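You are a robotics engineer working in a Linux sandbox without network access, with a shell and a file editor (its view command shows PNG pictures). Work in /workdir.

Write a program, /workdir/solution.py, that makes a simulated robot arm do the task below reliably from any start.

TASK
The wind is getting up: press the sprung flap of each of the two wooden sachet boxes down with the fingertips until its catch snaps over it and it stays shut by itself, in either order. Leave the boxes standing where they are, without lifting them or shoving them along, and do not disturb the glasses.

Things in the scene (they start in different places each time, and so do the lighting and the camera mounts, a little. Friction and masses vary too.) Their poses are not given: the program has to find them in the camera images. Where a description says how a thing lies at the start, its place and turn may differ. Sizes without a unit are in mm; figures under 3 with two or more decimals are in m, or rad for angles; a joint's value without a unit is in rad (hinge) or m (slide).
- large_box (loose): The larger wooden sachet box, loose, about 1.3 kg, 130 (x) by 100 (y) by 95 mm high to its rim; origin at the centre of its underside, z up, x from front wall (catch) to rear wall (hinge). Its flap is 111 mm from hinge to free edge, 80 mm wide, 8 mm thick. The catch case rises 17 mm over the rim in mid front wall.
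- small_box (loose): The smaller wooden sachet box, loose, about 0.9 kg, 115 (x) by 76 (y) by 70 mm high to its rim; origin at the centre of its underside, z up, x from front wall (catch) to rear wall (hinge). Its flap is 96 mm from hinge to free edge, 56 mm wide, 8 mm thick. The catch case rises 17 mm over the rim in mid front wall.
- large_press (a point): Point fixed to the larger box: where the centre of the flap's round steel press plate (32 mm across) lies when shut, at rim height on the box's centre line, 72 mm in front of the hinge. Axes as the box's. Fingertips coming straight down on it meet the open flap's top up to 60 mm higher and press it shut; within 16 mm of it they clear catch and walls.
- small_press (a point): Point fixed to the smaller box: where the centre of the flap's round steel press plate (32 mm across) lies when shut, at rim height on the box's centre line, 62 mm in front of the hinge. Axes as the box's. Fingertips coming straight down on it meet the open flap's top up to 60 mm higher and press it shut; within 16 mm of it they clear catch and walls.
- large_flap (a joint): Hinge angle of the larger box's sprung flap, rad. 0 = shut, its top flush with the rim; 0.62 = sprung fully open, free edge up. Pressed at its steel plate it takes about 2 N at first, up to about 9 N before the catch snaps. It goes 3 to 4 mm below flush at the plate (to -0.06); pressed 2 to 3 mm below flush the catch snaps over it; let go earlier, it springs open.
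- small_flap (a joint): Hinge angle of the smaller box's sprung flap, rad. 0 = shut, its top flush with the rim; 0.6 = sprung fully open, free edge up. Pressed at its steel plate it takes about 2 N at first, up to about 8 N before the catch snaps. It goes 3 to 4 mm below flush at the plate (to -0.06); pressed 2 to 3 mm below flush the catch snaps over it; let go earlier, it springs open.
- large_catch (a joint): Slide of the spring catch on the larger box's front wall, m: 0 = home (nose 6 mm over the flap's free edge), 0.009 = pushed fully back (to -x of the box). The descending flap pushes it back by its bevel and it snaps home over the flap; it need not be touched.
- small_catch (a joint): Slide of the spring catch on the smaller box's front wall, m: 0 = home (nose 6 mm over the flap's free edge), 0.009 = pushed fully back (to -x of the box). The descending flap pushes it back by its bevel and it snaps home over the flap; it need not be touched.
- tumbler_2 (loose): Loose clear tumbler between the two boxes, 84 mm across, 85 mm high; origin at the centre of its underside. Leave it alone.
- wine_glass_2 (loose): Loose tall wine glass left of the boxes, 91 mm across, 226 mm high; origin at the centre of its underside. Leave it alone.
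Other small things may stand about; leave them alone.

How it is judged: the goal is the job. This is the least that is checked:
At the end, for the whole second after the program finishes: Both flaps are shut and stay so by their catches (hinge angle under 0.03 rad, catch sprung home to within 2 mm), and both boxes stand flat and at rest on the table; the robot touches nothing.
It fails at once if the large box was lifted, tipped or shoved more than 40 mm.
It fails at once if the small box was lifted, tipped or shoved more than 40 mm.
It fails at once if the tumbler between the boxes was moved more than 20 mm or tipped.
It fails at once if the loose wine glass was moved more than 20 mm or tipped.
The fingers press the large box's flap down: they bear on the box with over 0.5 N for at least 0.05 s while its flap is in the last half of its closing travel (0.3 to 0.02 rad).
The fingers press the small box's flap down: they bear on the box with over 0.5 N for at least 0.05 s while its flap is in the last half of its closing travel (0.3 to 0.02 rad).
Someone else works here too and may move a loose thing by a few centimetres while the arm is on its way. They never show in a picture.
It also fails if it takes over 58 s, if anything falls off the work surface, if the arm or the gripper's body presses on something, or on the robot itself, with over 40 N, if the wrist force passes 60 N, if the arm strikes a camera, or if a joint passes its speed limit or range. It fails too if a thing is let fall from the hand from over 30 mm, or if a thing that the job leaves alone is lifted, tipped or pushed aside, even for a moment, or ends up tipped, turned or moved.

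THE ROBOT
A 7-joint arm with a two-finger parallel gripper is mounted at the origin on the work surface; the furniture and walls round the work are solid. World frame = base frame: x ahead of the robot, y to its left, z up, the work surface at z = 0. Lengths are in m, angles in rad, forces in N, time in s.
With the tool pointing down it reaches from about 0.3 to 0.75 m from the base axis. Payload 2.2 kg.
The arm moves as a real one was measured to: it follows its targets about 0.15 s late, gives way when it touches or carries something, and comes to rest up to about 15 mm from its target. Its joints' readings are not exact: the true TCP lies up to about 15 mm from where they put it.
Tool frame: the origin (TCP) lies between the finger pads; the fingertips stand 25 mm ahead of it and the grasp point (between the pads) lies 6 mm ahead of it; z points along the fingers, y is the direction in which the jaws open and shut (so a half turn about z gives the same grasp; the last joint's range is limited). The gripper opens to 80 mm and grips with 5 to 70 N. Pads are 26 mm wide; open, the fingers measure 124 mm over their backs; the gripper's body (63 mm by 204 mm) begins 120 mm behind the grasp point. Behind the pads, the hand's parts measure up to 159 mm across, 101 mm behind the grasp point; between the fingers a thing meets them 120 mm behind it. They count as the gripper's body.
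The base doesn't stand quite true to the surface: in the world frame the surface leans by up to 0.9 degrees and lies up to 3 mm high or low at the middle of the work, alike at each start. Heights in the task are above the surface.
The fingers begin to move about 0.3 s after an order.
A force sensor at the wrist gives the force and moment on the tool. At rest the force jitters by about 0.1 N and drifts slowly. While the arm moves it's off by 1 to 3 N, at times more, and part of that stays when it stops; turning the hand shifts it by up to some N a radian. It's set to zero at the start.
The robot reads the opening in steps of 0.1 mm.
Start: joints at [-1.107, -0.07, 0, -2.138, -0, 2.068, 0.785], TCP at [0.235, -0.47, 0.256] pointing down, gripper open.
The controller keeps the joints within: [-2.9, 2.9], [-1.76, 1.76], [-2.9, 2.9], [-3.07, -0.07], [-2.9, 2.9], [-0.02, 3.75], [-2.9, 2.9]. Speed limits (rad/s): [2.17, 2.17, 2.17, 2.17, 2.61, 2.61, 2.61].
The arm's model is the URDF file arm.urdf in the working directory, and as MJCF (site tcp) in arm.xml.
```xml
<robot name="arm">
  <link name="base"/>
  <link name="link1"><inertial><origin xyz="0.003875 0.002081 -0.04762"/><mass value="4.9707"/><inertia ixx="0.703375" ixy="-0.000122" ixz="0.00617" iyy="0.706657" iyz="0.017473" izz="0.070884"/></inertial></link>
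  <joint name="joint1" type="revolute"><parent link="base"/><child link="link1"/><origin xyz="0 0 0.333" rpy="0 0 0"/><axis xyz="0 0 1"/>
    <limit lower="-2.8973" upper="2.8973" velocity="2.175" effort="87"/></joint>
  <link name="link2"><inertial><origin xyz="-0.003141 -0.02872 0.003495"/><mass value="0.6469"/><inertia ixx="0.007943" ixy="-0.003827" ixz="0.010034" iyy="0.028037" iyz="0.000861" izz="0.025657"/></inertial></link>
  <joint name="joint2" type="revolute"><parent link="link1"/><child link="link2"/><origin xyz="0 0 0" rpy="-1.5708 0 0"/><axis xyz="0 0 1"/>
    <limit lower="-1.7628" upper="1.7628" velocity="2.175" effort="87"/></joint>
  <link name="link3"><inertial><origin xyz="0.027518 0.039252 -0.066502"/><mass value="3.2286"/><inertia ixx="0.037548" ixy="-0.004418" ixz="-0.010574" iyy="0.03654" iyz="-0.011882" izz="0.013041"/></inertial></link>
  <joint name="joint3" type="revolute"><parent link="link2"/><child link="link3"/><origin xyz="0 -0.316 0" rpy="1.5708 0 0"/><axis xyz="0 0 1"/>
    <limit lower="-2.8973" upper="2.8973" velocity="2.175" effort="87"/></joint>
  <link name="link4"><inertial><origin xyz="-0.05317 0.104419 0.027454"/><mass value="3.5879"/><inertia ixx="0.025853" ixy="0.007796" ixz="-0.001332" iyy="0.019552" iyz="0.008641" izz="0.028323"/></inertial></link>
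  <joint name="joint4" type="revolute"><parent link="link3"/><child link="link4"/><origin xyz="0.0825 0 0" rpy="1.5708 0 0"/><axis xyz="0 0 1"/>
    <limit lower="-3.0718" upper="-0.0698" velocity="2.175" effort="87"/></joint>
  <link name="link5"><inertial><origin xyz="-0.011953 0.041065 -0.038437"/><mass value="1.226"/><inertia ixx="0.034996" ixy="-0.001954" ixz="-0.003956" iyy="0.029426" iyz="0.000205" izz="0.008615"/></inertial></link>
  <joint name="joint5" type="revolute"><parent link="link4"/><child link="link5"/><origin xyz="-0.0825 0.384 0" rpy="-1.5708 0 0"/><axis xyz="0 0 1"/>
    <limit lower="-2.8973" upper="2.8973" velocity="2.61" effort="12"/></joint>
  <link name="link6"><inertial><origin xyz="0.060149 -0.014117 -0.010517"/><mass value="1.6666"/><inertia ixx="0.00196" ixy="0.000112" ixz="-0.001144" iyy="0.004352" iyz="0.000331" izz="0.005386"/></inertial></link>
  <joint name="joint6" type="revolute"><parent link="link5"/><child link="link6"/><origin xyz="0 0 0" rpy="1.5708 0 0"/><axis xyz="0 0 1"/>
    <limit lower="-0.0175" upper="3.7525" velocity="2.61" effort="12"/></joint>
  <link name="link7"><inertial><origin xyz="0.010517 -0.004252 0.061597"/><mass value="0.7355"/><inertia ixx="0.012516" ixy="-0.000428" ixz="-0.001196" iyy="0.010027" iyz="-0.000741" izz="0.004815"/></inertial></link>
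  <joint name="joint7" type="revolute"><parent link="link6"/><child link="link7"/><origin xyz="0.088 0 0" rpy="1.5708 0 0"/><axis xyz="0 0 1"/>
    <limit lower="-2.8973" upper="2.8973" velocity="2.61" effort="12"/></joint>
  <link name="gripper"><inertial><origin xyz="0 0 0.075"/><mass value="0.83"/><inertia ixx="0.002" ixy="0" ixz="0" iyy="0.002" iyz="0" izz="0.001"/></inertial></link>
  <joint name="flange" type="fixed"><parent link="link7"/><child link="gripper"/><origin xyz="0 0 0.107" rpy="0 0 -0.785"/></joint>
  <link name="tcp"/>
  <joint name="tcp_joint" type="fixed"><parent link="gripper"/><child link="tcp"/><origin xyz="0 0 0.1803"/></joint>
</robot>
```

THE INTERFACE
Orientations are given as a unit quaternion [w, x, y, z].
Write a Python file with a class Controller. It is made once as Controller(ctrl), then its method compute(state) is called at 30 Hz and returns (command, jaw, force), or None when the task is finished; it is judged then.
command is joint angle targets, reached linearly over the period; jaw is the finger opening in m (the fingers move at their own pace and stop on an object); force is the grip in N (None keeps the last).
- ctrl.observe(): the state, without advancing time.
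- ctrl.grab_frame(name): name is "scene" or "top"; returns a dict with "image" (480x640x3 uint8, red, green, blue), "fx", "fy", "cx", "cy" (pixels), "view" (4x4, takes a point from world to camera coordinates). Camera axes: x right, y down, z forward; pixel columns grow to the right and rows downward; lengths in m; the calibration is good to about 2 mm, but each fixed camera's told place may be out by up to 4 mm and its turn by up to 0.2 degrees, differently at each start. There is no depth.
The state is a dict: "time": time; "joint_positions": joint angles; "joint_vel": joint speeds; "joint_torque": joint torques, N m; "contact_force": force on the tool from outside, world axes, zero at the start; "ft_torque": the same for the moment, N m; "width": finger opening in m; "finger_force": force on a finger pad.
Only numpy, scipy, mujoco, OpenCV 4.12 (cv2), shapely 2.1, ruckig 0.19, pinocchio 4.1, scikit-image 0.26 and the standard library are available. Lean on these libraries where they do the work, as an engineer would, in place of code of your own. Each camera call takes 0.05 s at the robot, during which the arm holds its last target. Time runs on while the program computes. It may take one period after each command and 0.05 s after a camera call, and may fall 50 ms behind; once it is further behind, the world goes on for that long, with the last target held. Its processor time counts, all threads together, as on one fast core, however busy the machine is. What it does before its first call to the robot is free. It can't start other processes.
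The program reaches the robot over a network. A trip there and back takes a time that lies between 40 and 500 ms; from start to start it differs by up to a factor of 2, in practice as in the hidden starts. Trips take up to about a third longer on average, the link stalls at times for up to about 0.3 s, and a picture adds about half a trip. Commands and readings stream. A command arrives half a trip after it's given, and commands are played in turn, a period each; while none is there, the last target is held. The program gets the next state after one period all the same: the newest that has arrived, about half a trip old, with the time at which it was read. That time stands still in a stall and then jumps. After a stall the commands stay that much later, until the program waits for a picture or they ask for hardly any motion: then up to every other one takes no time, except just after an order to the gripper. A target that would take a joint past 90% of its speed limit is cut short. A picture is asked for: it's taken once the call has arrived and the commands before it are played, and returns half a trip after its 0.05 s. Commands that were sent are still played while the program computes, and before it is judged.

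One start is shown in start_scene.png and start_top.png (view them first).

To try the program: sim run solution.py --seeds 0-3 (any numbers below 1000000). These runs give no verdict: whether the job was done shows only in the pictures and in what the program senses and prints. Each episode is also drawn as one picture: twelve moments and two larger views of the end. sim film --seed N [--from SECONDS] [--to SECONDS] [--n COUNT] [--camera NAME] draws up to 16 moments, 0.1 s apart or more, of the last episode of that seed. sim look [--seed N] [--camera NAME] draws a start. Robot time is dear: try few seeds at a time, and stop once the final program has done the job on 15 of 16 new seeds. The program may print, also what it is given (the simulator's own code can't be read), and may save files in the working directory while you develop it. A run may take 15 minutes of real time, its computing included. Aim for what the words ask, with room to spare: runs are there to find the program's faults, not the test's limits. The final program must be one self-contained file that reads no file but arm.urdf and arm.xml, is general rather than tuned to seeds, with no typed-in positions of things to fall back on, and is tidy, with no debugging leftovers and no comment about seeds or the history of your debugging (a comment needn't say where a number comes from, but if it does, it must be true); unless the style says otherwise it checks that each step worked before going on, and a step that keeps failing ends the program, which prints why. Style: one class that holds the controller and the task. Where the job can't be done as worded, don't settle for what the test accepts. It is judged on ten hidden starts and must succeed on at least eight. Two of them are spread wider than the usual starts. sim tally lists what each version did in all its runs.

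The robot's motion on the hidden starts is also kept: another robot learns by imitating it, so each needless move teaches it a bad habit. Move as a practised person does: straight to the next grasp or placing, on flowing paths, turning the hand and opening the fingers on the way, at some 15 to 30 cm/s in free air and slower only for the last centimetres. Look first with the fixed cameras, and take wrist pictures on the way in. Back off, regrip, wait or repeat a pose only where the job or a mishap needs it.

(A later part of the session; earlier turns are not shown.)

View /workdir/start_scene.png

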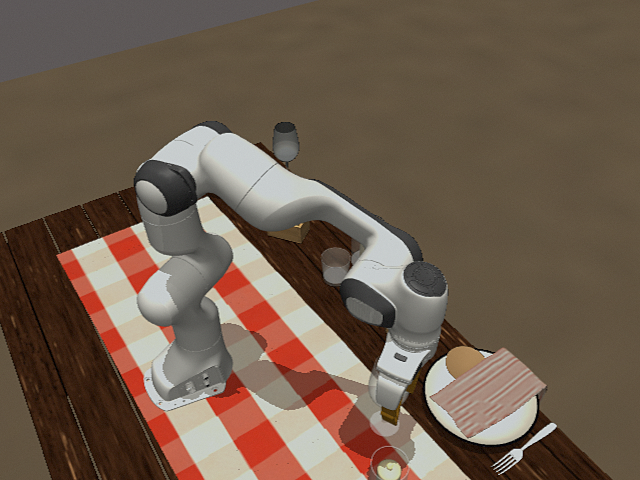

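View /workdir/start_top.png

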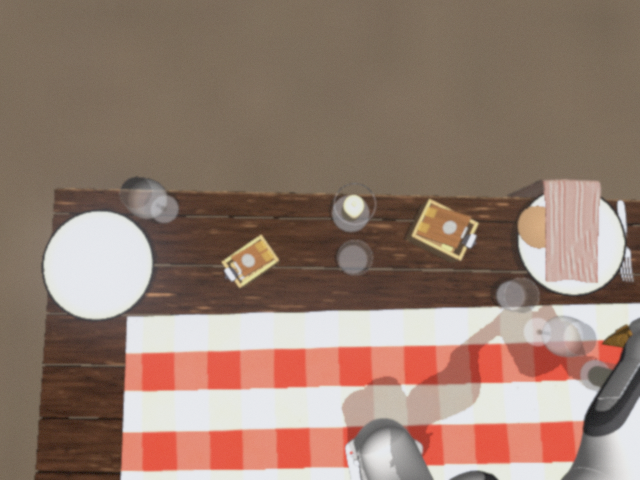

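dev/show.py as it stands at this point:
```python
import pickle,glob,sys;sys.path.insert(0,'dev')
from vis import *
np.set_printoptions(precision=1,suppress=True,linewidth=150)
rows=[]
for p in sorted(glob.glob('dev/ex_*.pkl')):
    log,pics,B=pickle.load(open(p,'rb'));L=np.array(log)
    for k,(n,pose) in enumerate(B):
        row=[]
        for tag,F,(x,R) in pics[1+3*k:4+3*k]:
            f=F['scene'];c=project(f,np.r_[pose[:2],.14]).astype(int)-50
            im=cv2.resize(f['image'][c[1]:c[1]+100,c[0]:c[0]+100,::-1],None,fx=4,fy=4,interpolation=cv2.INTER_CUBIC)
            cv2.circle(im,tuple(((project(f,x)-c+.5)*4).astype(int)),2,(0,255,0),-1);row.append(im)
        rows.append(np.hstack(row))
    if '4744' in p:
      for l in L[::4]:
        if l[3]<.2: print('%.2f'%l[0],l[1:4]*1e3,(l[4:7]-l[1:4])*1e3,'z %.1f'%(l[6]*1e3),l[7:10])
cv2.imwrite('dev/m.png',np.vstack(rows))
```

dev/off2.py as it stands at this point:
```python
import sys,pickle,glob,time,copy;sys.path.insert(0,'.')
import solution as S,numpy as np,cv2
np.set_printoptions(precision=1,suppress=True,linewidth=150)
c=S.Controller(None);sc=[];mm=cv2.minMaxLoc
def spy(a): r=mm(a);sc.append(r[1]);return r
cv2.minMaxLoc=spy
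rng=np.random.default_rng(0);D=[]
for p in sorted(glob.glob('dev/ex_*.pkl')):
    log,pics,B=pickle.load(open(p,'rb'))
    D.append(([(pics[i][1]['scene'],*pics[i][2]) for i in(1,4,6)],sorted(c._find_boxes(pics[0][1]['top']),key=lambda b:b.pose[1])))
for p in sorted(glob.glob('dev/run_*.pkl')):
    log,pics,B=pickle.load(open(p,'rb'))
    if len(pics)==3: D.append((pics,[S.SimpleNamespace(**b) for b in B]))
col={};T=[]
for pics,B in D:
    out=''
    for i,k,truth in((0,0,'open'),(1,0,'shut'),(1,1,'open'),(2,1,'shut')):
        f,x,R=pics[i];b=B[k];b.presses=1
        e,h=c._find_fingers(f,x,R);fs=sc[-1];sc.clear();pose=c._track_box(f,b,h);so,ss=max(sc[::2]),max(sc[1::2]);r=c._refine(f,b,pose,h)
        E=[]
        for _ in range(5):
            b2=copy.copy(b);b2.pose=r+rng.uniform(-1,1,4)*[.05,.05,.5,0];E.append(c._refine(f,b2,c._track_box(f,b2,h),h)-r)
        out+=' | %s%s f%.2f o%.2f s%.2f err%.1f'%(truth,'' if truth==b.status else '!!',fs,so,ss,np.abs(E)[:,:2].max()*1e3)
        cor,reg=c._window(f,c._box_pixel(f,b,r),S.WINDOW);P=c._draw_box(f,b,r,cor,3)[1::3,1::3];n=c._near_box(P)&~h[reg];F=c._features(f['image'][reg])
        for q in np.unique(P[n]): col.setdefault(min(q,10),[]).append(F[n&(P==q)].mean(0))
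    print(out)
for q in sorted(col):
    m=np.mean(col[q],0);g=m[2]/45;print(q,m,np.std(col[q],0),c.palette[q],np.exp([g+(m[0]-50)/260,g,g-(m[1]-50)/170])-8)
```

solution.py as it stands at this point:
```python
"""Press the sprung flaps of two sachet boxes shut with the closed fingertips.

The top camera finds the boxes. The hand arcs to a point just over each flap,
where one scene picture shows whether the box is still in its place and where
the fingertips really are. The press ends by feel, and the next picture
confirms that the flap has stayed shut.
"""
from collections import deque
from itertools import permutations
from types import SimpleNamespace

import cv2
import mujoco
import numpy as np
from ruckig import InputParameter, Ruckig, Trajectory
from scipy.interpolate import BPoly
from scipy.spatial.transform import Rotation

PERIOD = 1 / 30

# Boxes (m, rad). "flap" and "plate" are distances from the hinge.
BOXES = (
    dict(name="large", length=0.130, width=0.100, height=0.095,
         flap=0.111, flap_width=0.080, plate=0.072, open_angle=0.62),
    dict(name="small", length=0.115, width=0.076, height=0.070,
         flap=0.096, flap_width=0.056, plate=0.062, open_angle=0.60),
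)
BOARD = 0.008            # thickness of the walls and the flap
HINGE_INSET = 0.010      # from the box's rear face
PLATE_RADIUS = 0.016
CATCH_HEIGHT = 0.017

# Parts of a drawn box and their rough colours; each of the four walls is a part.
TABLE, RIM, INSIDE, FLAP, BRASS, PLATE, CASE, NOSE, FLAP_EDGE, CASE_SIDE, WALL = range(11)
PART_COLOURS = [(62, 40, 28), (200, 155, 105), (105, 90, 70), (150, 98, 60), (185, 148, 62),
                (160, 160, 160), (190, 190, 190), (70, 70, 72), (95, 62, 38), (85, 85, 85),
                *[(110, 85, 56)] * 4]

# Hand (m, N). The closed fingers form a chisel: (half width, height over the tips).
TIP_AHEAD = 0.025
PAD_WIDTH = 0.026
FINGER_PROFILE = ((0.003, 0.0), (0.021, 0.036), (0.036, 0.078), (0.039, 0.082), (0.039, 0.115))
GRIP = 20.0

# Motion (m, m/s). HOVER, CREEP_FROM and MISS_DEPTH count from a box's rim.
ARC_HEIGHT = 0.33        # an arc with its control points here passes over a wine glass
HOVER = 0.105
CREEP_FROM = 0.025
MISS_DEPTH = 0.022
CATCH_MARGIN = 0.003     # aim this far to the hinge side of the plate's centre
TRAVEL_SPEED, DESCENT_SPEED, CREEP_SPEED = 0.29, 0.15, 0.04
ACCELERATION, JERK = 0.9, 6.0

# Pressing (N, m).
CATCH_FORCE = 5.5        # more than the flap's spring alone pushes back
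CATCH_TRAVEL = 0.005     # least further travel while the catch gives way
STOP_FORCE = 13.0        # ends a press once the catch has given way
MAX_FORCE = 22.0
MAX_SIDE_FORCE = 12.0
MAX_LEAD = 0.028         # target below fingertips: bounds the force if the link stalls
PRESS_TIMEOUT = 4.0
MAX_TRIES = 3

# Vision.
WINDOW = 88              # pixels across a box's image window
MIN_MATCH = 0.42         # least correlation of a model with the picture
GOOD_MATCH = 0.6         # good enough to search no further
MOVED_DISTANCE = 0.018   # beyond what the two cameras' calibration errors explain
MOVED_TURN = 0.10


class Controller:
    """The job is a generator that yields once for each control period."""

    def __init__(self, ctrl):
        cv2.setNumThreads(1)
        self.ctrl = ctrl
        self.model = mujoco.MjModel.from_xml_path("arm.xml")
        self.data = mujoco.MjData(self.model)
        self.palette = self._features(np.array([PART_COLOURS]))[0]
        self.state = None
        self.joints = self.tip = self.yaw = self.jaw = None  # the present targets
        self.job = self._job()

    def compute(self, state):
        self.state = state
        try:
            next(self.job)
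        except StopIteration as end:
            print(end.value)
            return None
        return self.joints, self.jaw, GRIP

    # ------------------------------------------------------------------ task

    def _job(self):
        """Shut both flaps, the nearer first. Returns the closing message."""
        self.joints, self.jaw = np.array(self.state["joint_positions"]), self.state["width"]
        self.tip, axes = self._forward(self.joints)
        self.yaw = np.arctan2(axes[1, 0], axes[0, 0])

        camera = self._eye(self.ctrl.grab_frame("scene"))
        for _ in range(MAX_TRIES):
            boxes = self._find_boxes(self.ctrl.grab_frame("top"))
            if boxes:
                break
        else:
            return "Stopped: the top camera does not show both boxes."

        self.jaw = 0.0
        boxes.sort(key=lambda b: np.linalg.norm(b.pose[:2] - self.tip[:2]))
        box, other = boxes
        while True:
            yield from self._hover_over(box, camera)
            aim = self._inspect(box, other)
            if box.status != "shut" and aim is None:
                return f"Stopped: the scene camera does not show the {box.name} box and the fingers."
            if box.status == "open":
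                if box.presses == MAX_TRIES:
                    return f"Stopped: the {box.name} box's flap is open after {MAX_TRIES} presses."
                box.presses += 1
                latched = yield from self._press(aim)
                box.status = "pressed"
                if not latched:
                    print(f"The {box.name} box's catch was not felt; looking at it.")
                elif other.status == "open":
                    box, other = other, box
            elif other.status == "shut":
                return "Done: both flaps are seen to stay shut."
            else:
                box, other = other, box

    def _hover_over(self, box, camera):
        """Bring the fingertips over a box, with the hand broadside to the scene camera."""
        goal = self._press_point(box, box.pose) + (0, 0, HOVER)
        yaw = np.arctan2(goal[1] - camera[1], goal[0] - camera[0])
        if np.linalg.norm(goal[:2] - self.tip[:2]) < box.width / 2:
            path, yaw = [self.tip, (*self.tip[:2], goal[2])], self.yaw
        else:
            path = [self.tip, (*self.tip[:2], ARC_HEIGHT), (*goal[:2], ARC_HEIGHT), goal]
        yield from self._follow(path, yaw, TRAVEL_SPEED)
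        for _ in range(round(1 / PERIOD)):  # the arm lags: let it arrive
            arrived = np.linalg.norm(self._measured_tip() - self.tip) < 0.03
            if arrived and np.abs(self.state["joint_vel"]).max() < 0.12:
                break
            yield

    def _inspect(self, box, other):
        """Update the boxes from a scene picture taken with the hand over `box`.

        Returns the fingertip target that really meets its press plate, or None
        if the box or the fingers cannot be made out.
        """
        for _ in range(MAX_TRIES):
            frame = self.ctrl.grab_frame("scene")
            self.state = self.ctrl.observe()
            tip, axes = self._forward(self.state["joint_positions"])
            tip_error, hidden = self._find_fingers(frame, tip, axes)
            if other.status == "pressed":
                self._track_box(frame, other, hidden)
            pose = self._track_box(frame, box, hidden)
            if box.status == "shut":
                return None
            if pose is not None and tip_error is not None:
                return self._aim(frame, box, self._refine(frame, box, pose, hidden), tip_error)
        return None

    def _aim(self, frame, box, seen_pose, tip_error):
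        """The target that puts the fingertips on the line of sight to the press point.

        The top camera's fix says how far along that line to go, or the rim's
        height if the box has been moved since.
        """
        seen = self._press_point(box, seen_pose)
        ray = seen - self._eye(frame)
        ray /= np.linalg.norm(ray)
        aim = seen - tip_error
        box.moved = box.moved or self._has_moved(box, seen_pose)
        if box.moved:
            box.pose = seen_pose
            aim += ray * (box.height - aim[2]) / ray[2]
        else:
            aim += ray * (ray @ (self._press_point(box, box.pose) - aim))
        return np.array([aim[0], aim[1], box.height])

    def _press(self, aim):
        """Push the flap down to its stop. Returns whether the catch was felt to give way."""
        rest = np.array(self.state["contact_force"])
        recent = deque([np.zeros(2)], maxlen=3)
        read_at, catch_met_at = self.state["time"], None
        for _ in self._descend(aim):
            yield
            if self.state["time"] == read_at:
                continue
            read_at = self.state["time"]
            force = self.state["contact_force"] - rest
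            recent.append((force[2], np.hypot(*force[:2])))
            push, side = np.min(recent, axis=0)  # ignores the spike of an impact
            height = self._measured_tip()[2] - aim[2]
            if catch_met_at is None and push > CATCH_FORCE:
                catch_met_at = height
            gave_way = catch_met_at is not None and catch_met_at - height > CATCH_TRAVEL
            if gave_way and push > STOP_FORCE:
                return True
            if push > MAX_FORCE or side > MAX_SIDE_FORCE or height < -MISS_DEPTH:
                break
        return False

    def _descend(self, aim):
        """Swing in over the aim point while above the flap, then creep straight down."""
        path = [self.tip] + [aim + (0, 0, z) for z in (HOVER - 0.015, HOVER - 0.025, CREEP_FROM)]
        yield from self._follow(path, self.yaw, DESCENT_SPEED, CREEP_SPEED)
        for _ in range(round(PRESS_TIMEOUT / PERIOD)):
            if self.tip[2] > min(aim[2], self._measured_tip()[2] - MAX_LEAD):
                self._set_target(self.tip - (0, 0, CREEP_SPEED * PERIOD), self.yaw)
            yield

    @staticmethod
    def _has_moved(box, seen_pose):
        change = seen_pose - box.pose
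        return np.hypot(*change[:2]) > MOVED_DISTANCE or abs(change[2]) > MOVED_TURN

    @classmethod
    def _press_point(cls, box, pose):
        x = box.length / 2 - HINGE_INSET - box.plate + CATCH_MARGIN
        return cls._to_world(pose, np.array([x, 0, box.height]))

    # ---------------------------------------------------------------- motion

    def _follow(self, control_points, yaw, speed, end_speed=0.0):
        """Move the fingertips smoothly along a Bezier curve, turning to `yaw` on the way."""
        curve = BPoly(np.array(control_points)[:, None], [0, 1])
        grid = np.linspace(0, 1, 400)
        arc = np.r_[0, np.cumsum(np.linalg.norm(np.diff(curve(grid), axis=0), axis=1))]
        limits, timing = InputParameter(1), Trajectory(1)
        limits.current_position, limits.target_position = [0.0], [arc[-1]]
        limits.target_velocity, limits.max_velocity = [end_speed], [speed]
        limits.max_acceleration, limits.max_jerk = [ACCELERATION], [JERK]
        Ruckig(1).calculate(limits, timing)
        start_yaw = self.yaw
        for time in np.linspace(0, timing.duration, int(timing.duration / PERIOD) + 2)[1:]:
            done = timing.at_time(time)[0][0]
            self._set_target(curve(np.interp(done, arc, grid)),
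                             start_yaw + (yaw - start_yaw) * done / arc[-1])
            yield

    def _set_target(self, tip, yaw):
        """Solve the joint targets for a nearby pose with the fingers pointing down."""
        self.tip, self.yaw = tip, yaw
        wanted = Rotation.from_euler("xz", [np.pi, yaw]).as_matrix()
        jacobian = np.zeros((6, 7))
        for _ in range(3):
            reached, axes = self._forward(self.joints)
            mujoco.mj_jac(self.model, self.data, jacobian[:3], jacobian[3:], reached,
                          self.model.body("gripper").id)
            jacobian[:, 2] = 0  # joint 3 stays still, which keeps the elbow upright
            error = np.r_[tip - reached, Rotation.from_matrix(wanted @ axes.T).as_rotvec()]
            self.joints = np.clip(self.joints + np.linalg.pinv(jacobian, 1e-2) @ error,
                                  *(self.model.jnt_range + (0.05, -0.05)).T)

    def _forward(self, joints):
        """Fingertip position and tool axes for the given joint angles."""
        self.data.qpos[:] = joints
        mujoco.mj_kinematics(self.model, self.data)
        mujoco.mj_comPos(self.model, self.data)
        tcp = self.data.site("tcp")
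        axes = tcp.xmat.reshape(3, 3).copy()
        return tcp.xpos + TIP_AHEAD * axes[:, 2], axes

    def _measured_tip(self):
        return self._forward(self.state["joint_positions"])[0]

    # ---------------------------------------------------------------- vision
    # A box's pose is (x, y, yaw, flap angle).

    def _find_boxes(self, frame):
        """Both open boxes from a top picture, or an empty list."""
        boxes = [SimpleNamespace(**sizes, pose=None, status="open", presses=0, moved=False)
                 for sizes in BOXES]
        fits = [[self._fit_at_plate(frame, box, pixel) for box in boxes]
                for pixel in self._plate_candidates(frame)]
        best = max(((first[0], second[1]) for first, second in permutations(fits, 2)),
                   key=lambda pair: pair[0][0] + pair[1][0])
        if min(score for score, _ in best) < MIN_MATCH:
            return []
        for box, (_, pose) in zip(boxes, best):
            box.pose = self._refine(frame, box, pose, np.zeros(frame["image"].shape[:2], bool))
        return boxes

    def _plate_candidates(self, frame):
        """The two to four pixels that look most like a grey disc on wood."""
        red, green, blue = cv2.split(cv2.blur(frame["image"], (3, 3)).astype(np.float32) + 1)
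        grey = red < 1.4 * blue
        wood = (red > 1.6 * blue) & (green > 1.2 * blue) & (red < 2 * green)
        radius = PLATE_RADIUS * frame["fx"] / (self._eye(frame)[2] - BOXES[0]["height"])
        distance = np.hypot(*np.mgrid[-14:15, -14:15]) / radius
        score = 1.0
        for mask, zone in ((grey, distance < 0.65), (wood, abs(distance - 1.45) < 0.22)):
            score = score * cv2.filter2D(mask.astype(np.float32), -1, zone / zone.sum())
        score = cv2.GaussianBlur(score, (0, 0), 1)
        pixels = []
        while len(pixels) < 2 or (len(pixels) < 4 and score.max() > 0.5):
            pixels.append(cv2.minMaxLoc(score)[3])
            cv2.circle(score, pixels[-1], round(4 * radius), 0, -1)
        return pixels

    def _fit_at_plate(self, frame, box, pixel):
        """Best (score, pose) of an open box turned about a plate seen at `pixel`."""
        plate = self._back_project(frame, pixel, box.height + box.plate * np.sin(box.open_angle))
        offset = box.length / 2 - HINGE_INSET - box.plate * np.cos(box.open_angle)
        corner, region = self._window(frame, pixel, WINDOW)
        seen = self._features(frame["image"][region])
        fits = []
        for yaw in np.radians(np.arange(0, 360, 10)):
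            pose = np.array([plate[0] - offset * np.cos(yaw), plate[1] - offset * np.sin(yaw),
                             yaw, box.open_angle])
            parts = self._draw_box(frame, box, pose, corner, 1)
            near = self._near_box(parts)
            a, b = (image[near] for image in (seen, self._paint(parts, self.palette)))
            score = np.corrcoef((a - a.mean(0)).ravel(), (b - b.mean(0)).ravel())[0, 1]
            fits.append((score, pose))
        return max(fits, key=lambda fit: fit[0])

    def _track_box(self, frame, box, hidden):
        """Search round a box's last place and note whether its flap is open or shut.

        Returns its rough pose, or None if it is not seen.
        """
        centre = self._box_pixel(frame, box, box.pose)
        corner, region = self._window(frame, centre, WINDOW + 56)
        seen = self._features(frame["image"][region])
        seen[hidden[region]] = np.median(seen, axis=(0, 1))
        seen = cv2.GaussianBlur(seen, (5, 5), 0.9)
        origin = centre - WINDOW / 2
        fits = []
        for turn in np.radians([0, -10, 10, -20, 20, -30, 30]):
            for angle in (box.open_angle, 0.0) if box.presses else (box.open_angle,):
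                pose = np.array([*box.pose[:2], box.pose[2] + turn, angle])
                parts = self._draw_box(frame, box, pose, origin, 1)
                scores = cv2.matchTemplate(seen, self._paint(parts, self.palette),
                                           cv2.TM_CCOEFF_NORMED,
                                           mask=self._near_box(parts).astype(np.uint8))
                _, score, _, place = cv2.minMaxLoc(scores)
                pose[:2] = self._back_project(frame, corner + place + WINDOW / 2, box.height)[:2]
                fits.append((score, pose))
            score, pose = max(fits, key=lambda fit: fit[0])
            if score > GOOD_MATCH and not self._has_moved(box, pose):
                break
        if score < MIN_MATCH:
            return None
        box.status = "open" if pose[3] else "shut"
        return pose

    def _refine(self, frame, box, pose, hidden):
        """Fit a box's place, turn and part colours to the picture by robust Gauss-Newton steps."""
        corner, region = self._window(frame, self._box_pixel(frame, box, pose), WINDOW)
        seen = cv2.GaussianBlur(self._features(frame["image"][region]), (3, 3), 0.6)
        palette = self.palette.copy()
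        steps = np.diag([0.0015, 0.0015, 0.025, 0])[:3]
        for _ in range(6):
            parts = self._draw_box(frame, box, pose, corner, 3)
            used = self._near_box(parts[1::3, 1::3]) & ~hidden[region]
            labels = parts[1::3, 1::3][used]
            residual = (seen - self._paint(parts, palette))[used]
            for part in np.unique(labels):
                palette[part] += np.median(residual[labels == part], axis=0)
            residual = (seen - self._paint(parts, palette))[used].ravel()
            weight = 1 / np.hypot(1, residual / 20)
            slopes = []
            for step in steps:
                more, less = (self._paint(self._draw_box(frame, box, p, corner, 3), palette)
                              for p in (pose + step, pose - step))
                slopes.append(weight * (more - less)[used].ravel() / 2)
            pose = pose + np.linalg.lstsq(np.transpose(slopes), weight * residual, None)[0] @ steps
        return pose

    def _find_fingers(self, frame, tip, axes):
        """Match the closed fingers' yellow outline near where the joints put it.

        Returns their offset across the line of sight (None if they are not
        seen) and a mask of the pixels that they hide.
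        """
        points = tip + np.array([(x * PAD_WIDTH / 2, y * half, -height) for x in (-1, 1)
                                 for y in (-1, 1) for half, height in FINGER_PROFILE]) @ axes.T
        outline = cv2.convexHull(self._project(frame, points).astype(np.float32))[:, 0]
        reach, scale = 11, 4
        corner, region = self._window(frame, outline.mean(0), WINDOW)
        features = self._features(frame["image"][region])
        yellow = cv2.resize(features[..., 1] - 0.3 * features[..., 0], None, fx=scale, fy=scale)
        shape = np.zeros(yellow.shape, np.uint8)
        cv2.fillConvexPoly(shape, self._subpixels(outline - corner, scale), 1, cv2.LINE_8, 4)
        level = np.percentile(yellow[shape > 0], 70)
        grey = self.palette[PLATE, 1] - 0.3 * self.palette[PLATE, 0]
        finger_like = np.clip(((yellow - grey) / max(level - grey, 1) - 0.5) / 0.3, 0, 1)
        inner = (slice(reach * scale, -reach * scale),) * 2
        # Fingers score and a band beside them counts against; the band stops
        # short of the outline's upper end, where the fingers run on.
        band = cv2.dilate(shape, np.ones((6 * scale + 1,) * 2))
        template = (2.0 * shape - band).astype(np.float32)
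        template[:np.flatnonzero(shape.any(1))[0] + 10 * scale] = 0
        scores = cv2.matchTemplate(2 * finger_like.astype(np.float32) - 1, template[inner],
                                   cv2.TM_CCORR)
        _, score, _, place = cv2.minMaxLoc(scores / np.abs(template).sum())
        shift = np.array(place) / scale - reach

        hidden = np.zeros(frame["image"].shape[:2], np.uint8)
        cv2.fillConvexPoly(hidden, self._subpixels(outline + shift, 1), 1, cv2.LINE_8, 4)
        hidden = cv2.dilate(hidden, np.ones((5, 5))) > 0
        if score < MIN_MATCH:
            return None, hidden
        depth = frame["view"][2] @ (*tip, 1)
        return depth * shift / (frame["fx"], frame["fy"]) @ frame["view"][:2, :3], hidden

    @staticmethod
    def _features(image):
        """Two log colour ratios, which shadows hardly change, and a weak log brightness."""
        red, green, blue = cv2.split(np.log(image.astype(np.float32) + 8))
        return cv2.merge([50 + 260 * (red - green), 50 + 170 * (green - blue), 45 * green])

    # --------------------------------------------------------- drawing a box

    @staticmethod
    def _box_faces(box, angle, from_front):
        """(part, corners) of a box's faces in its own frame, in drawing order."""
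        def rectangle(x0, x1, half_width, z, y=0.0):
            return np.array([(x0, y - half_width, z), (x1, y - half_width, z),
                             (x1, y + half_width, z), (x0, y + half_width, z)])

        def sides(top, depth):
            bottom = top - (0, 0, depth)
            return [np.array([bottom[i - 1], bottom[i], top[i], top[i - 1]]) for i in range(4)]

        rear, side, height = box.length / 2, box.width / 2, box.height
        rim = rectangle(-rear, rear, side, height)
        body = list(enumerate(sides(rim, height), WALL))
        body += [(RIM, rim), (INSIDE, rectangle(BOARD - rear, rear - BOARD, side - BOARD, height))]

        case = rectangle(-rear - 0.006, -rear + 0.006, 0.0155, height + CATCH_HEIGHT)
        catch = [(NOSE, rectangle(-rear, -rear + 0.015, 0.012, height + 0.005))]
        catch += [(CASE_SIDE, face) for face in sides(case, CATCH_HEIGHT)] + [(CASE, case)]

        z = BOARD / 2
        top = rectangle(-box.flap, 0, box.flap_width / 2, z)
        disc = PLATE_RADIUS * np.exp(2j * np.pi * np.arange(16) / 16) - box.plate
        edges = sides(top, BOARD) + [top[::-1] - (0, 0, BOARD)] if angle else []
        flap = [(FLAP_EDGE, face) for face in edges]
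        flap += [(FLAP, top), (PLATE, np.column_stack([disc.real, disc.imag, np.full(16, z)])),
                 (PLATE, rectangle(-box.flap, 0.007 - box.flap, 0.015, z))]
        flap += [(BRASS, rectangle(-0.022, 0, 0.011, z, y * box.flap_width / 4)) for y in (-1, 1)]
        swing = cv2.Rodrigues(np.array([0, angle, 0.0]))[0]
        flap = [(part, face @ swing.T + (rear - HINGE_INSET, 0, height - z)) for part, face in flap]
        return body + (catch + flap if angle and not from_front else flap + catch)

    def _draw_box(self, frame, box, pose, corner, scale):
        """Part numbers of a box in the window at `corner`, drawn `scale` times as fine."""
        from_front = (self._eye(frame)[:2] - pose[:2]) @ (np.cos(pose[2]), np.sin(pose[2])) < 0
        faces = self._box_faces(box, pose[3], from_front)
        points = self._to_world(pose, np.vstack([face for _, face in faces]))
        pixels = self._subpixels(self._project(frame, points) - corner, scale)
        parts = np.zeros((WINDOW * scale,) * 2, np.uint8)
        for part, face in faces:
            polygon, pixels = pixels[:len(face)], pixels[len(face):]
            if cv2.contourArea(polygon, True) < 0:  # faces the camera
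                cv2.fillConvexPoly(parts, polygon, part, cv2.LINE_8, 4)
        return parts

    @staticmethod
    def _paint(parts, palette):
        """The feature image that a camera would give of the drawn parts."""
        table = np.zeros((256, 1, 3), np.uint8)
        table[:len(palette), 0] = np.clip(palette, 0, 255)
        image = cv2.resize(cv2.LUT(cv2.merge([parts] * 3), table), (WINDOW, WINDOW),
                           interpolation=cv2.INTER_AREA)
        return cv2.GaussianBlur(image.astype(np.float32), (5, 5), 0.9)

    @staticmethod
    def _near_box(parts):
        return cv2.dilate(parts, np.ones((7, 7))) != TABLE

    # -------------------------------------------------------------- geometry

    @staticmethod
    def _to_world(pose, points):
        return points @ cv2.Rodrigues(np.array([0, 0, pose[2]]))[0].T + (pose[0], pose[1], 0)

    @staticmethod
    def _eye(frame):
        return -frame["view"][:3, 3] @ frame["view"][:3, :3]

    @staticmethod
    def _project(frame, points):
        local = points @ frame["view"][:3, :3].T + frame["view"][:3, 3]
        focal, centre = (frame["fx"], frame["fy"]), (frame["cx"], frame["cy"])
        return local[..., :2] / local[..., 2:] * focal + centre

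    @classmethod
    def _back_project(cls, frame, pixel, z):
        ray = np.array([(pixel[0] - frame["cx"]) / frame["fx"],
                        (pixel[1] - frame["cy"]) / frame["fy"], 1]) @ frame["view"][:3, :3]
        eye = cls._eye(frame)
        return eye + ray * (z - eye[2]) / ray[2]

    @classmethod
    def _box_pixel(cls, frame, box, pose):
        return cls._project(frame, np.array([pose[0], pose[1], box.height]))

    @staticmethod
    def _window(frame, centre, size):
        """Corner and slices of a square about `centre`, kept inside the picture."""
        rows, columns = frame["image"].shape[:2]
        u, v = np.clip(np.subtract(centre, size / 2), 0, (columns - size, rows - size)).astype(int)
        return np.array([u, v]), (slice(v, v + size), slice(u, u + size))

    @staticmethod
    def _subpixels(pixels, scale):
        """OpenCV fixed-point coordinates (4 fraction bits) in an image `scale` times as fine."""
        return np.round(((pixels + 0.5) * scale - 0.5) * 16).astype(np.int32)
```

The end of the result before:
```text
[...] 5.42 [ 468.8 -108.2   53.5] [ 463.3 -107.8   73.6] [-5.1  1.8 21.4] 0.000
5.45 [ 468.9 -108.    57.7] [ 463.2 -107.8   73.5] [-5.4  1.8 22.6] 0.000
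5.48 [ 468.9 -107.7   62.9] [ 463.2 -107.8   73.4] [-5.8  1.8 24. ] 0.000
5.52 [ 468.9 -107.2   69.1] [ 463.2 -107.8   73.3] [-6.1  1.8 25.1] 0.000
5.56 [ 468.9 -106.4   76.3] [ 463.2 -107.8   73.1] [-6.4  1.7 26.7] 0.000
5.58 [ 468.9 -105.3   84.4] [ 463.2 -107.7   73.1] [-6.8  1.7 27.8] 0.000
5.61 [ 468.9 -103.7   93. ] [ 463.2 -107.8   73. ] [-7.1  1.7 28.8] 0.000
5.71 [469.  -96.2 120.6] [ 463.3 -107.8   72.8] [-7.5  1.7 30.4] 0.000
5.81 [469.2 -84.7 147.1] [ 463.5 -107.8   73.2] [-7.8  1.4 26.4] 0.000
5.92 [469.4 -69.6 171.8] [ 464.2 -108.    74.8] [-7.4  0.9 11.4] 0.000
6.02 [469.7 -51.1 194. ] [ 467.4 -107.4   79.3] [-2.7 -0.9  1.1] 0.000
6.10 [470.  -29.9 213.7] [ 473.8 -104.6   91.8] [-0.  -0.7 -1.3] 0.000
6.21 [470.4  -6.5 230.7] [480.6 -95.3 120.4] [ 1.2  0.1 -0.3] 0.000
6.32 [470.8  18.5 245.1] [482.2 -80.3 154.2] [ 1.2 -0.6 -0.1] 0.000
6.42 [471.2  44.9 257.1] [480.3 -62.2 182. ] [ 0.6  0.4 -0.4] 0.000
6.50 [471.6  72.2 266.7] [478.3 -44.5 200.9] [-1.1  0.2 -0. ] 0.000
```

```bash
cd /workdir; cat > dev/ov.py <<'E'
import sys,pickle,glob;sys.path.insert(0,'.')
import solution as S,numpy as np,cv2
c=S.Controller(None);cols=[]
for a in sys.argv[1:]:
    p,i=a.split(':');i=int(i);log,pics,B=pickle.load(open(glob.glob(f'dev/run_*{p}.pkl')[0],'rb'))
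    f,x,R=pics[i];b=S.SimpleNamespace(**min(B,key=lambda b:np.hypot(*(b['pose'][:2]-x[:2]))));b.presses=1
    e,h=c._find_fingers(f,x,R);r=c._refine(f,b,c._track_box(f,b,h),h)
    cor,reg=c._window(f,c._project(f,x),100);raw=f['image'][reg];F=c._features(raw)
    up=lambda a:cv2.resize(a,None,fx=4,fy=4,interpolation=cv2.INTER_CUBIC)
    im=up(cv2.convertScaleAbs(raw[...,::-1],alpha=1.4));o=im.copy();px=lambda P:((c._project(f,P)-cor+.5)*4).astype(np.int32)
    for k,face in c._box_faces(b,r[3],True):
        if k in(S.RIM,S.FLAP,S.PLATE,S.CASE):cv2.polylines(o,[px(c._to_world(r,face))],True,(0,255,0))
    P=x+e+np.array([(u*.013,v*w,-z) for u in(-1,1) for v in(-1,1) for w,z in S.FINGER_PROFILE])@R.T
    cv2.polylines(o,[cv2.convexHull(px(P))],True,(255,255,0))
    cols.append(np.vstack([im,o,up(cv2.merge([np.clip((F[...,1]-.3*F[...,0]-35)*1.6,0,255).astype(np.uint8)]*3))]))
cv2.imwrite('dev/m.png',np.hstack(cols))
E
python3 dev/ov.py 541330:0 541330:1 704668:0 222060:1
```

View /workdir/dev/m.png

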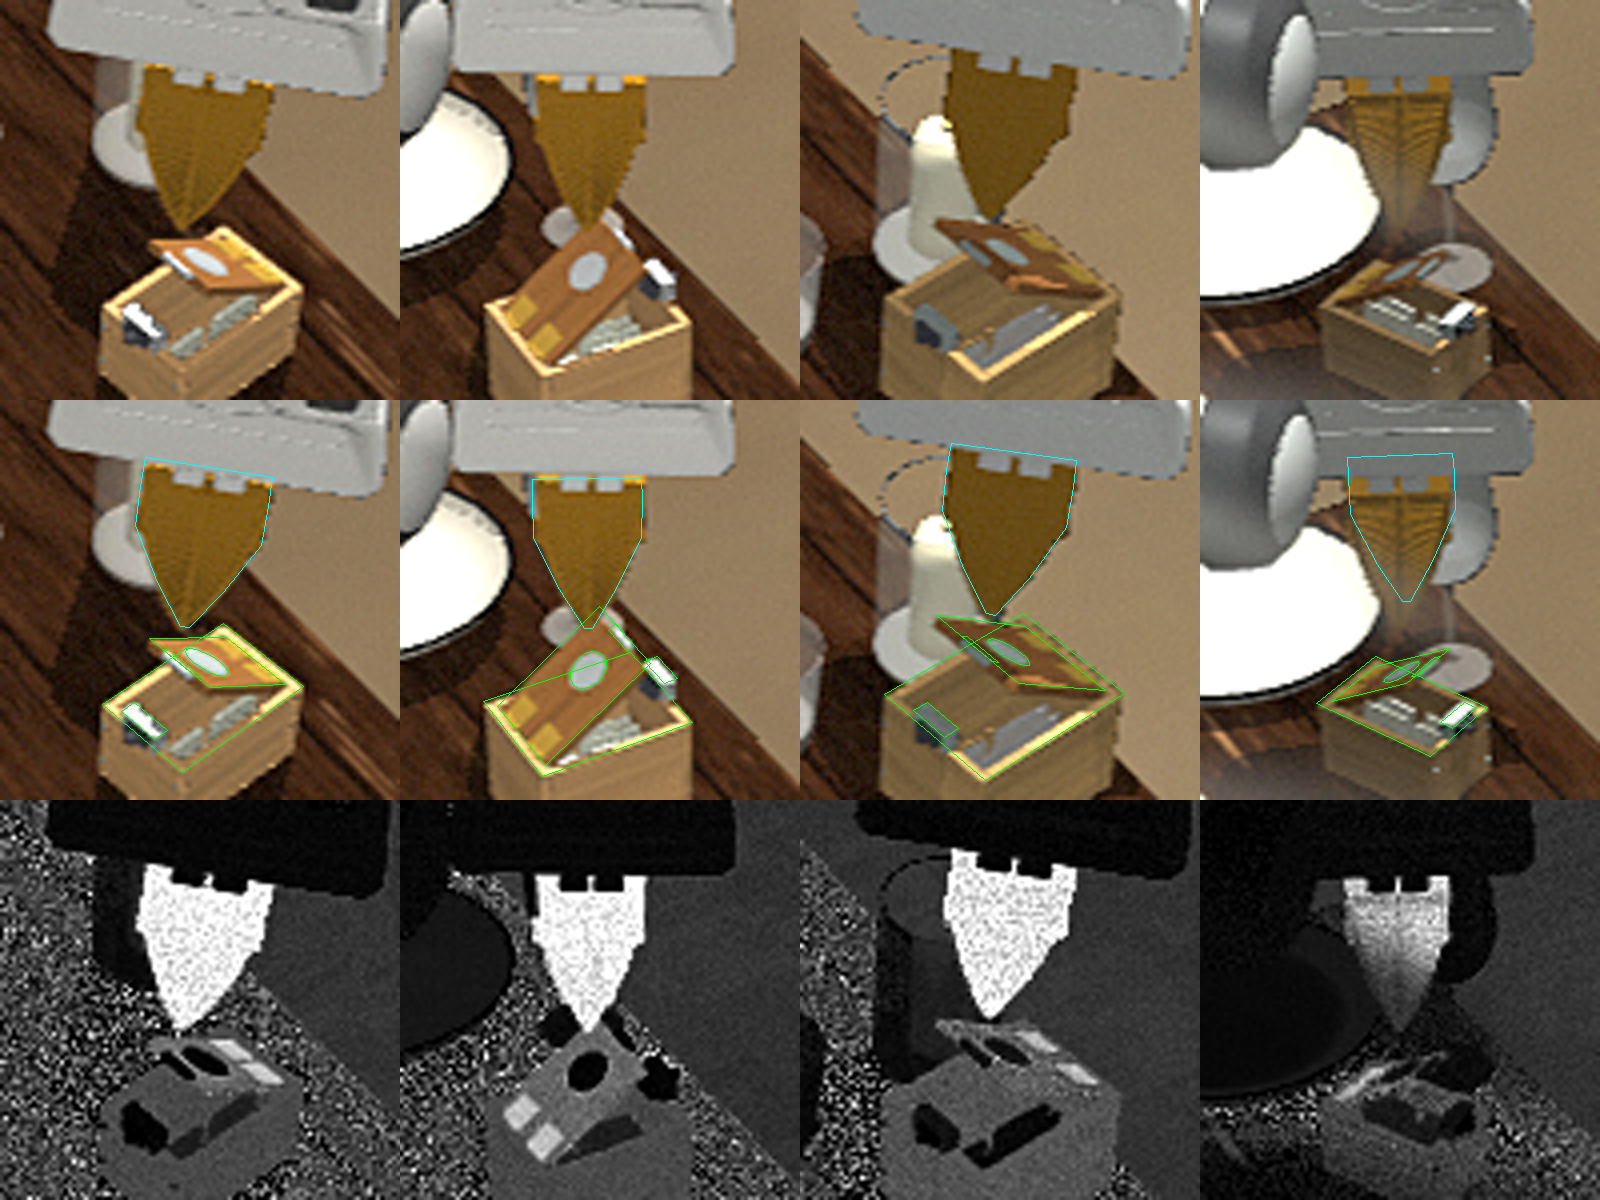

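```bash
cd /workdir; python3 - <<'E'
s=open('solution.py').read()
a=s.index("        reach, scale = 11, 4");b=s.index("        hidden = np.zeros(frame[\"image\"].shape[:2], np.uint8)")
s=s[:a]+'''        reach, scale = 10, 3
        corner, region = self._window(frame, outline.mean(0), WINDOW)
        features = self._features(frame["image"][region])
        yellow = cv2.resize(features[..., 1] - 0.3 * features[..., 0], None, fx=scale, fy=scale)
        edges = self._gradient(yellow, 0.7 * scale) * scale
        strength = cv2.GaussianBlur(np.linalg.norm(edges, axis=2), (0, 0), 2 * scale)
        edges /= strength[..., None] + 2  # an edge washed out by glare counts as much as any
        shape = np.zeros(yellow.shape, np.float32)
        cv2.fillConvexPoly(shape, self._subpixels(outline - corner, scale), 1, cv2.LINE_8, 4)
        template = self._gradient(shape, 0.5 * scale)
        template[:np.flatnonzero(shape.any(1))[0] + 8 * scale] = 0  # the hand covers the upper end
        template = template[(slice(reach * scale, -reach * scale),) * 2]
        scores = cv2.matchTemplate(edges, template, cv2.TM_CCORR)
        _, score, _, place = cv2.minMaxLoc(scores / np.linalg.norm(template, axis=2).sum())
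        shift = np.array(place) / scale - reach

'''+s[b:]
s=s.replace('''    # --------------------------------------------------------- drawing a box''','''    @staticmethod
    def _gradient(image, blur):
        return np.dstack(np.gradient(cv2.GaussianBlur(image, (0, 0), blur)))

    # --------------------------------------------------------- drawing a box''')
s=s.replace('''        if score < MIN_MATCH:
            return None, hidden''','''        if score < MIN_OUTLINE:
            print("The fingers are not clear in the picture; going by the joints.")
            return np.zeros(3), hidden''')
s=s.replace('''(None if they are not
        seen)''','''(zero if they are not
        seen)''')
s=s.replace('''MOVED_DISTANCE =''','''MIN_OUTLINE = 0.7        # least relative edge strength along the fingers' outline
MOVED_DISTANCE =''')
a=s.index('''            if box.status != "shut" and aim is None''');b=s.index("    def _hover_over")
s=s[:a]+'''            if box.status == "open":
                if box.presses == MAX_TRIES:
                    return f"Stopped: the {box.name} box's flap is open after {MAX_TRIES} presses."
                box.presses += 1
                if not (yield from self._press(aim)):
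                    print(f"The {box.name} box's catch was not felt; rising to look.")
                    continue
                box.status = "felt shut"
            elif other.status != "open":
                return "Done: " + ", ".join(f"{b.name} box {b.status}" for b in boxes) + "."
            if other.status == "open":
                box, other = other, box

'''+s[b:]
a=s.index('''        Returns the fingertip target that really meets''');b=s.index("    def _aim")
s=s[:a]+'''        Returns the fingertip target for pressing it, or None if it is shut.
        """
        frame = self.ctrl.grab_frame("scene")
        self.state = self.ctrl.observe()
        tip, axes = self._forward(self.state["joint_positions"])
        tip_error, hidden = self._find_fingers(frame, tip, axes)
        if other.status == "felt shut":
            self._track_box(frame, other, hidden)
        pose = self._track_box(frame, box, hidden)
        if box.status != "open":
            return None
        if pose is None:
            print(f"The {box.name} box is not clear in the picture; feeling for it where last seen.")
            aim = self._press_point(box, box.pose)
        else:
            aim = self._aim(frame, box, self._refine(frame, box, pose, hidden), tip_error)
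        return aim + (self.tip - tip) * (1, 1, 0)  # the arm rests a little off its target

'''+s[b:]
a=s.index("PART_COLOURS =");b=s.index("# Hand (m, N)")
s=s[:a]+'''PART_COLOURS = [(52, 35, 23), (165, 130, 86), (100, 85, 62), (122, 81, 47), (155, 122, 52),
                (130, 130, 125), (150, 150, 145), (70, 66, 62), (85, 60, 38), (68, 68, 66),
                *[(92, 73, 48)] * 4]

'''+s[b:]
open('solution.py','w').write(s)
E
cat > dev/off3.py <<'E'
import sys,pickle,glob,time,copy,io,contextlib;sys.path.insert(0,'.')
import solution as S,numpy as np,cv2
np.set_printoptions(precision=2,suppress=True,linewidth=170)
c=S.Controller(None);sc=[];mm=cv2.minMaxLoc
def spy(a): r=mm(a);sc.append(r[1]);return r
cv2.minMaxLoc=spy
D=[]
for p in sorted(glob.glob('dev/ex_*.pkl')):
    log,pics,B=pickle.load(open(p,'rb'))
    D.append(([(pics[i][1]['scene'],*pics[i][2]) for i in(1,4,6)],sorted(c._find_boxes(pics[0][1]['top']),key=lambda b:b.pose[1])))
for p in sorted(glob.glob('dev/run_*.pkl')):
    log,pics,B=pickle.load(open(p,'rb'))
    if len(pics)==3: D.append((pics,[S.SimpleNamespace(**b) for b in B]))
def test():
  rng=np.random.default_rng(0);A=[];G=[];ee=[]
  for pics,B in D:
    for i,k,op in((0,0,1),(1,0,0),(1,1,1),(2,1,0)):
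        f,x,R=pics[i];b=B[k];b.presses=1
        def go(f,b):
            e,h=c._find_fingers(f,x,R);fs=sc[-1];sc.clear();pose=c._track_box(f,b,h);so,ss=max(sc[::2]),max(sc[1::2])
            return e,(c._refine(f,b,pose,h) if pose is not None else b.pose*np.nan),[fs,so if op else ss,(so-ss)*(1 if op else -1)]
        e,r,a=go(f,b);A.append(a)
        if op: ee.append(e*1e3)
        for _ in range(3):
            u=c._project(f,x-(0,0,.04))+rng.normal(0,15,2);g=rng.uniform(20,70)*np.exp(-((np.arange(640)-u[0])**2+(np.arange(480)[:,None]-u[1])**2)/2/rng.uniform(15,40)**2)
            f2=dict(f,image=np.clip(f['image']+g[...,None],0,255).astype(np.uint8))
            b2=copy.copy(b);b2.pose=r+rng.uniform(-1,1,4)*[.04,.04,.4,0]
            e2,r2,a=go(f2,b2);G.append(a+[np.linalg.norm(e2-e)*1e3,np.hypot(*(r2-r)[:2])*1e3])
  print('clean min',np.min(A,0),'mean',np.mean(A,0),'| glare min',np.min(G,0)[:3],'mean',np.nanmean(G,0),'max',np.nanmax(G,0)[3:],'lost',np.isnan(G).sum());return np.array(ee)
print(test().T)
if len(sys.argv)>1:
 for off,k in((16,45),(24,45),(24,25),(40,25)):
    def ft(image):
        r,g,b=cv2.split(np.log(image.astype(np.float32)+off));return cv2.merge([50+260*(r-g),50+170*(g-b),k*g])
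    c._features=ft;c.palette=ft(np.array([S.PART_COLOURS]))[0];print(off,k,end=' ');test()
E
python3 dev/off3.py 1
```

```text
clean min [1.25 0.54 0.08] mean [1.61 0.77 0.28] | glare min [1.   0.53 0.06] mean [1.51 0.72 0.25 0.08 0.39] max [1.01 1.51] lost 0
[[ -5.35  -5.22  -3.28  -5.32  -4.    -4.49  -2.79  -6.   -10.06 -13.09  -5.47  -4.83]
 [  4.42   2.81   4.31   1.14   6.05   2.22   1.81  -3.72   3.13  -0.35   4.29  -0.14]
 [  0.71  -0.66   1.83  -2.3    2.82  -0.91  -0.05  -6.82  -3.4   -8.35   0.44  -3.07]]
16 45 clean min [1.2  0.56 0.09] mean [1.59 0.78 0.3 ] | glare min [0.96 0.55 0.06] mean [1.48 0.74 0.26 0.12 0.35] max [1.01 1.47] lost 0
24 45 clean min [1.15 0.57 0.09] mean [1.56 0.79 0.3 ] | glare min [0.93 0.55 0.07] mean [1.45 0.75 0.27 0.14 0.28] max [1.2  1.36] lost 0
24 25 clean min [1.15 0.6  0.11] mean [1.56 0.8  0.33] | glare min [0.93 0.55 0.09] mean [1.45 0.75 0.3  0.14 0.25] max [1.2  0.88] lost 0
40 25 clean min [1.07 0.62 0.11] mean [1.49 0.8  0.34] | glare min [0.87 0.55 0.09] mean [1.39 0.76 0.3  0.11 0.2 ] max [1.2  0.68] lost 0
```

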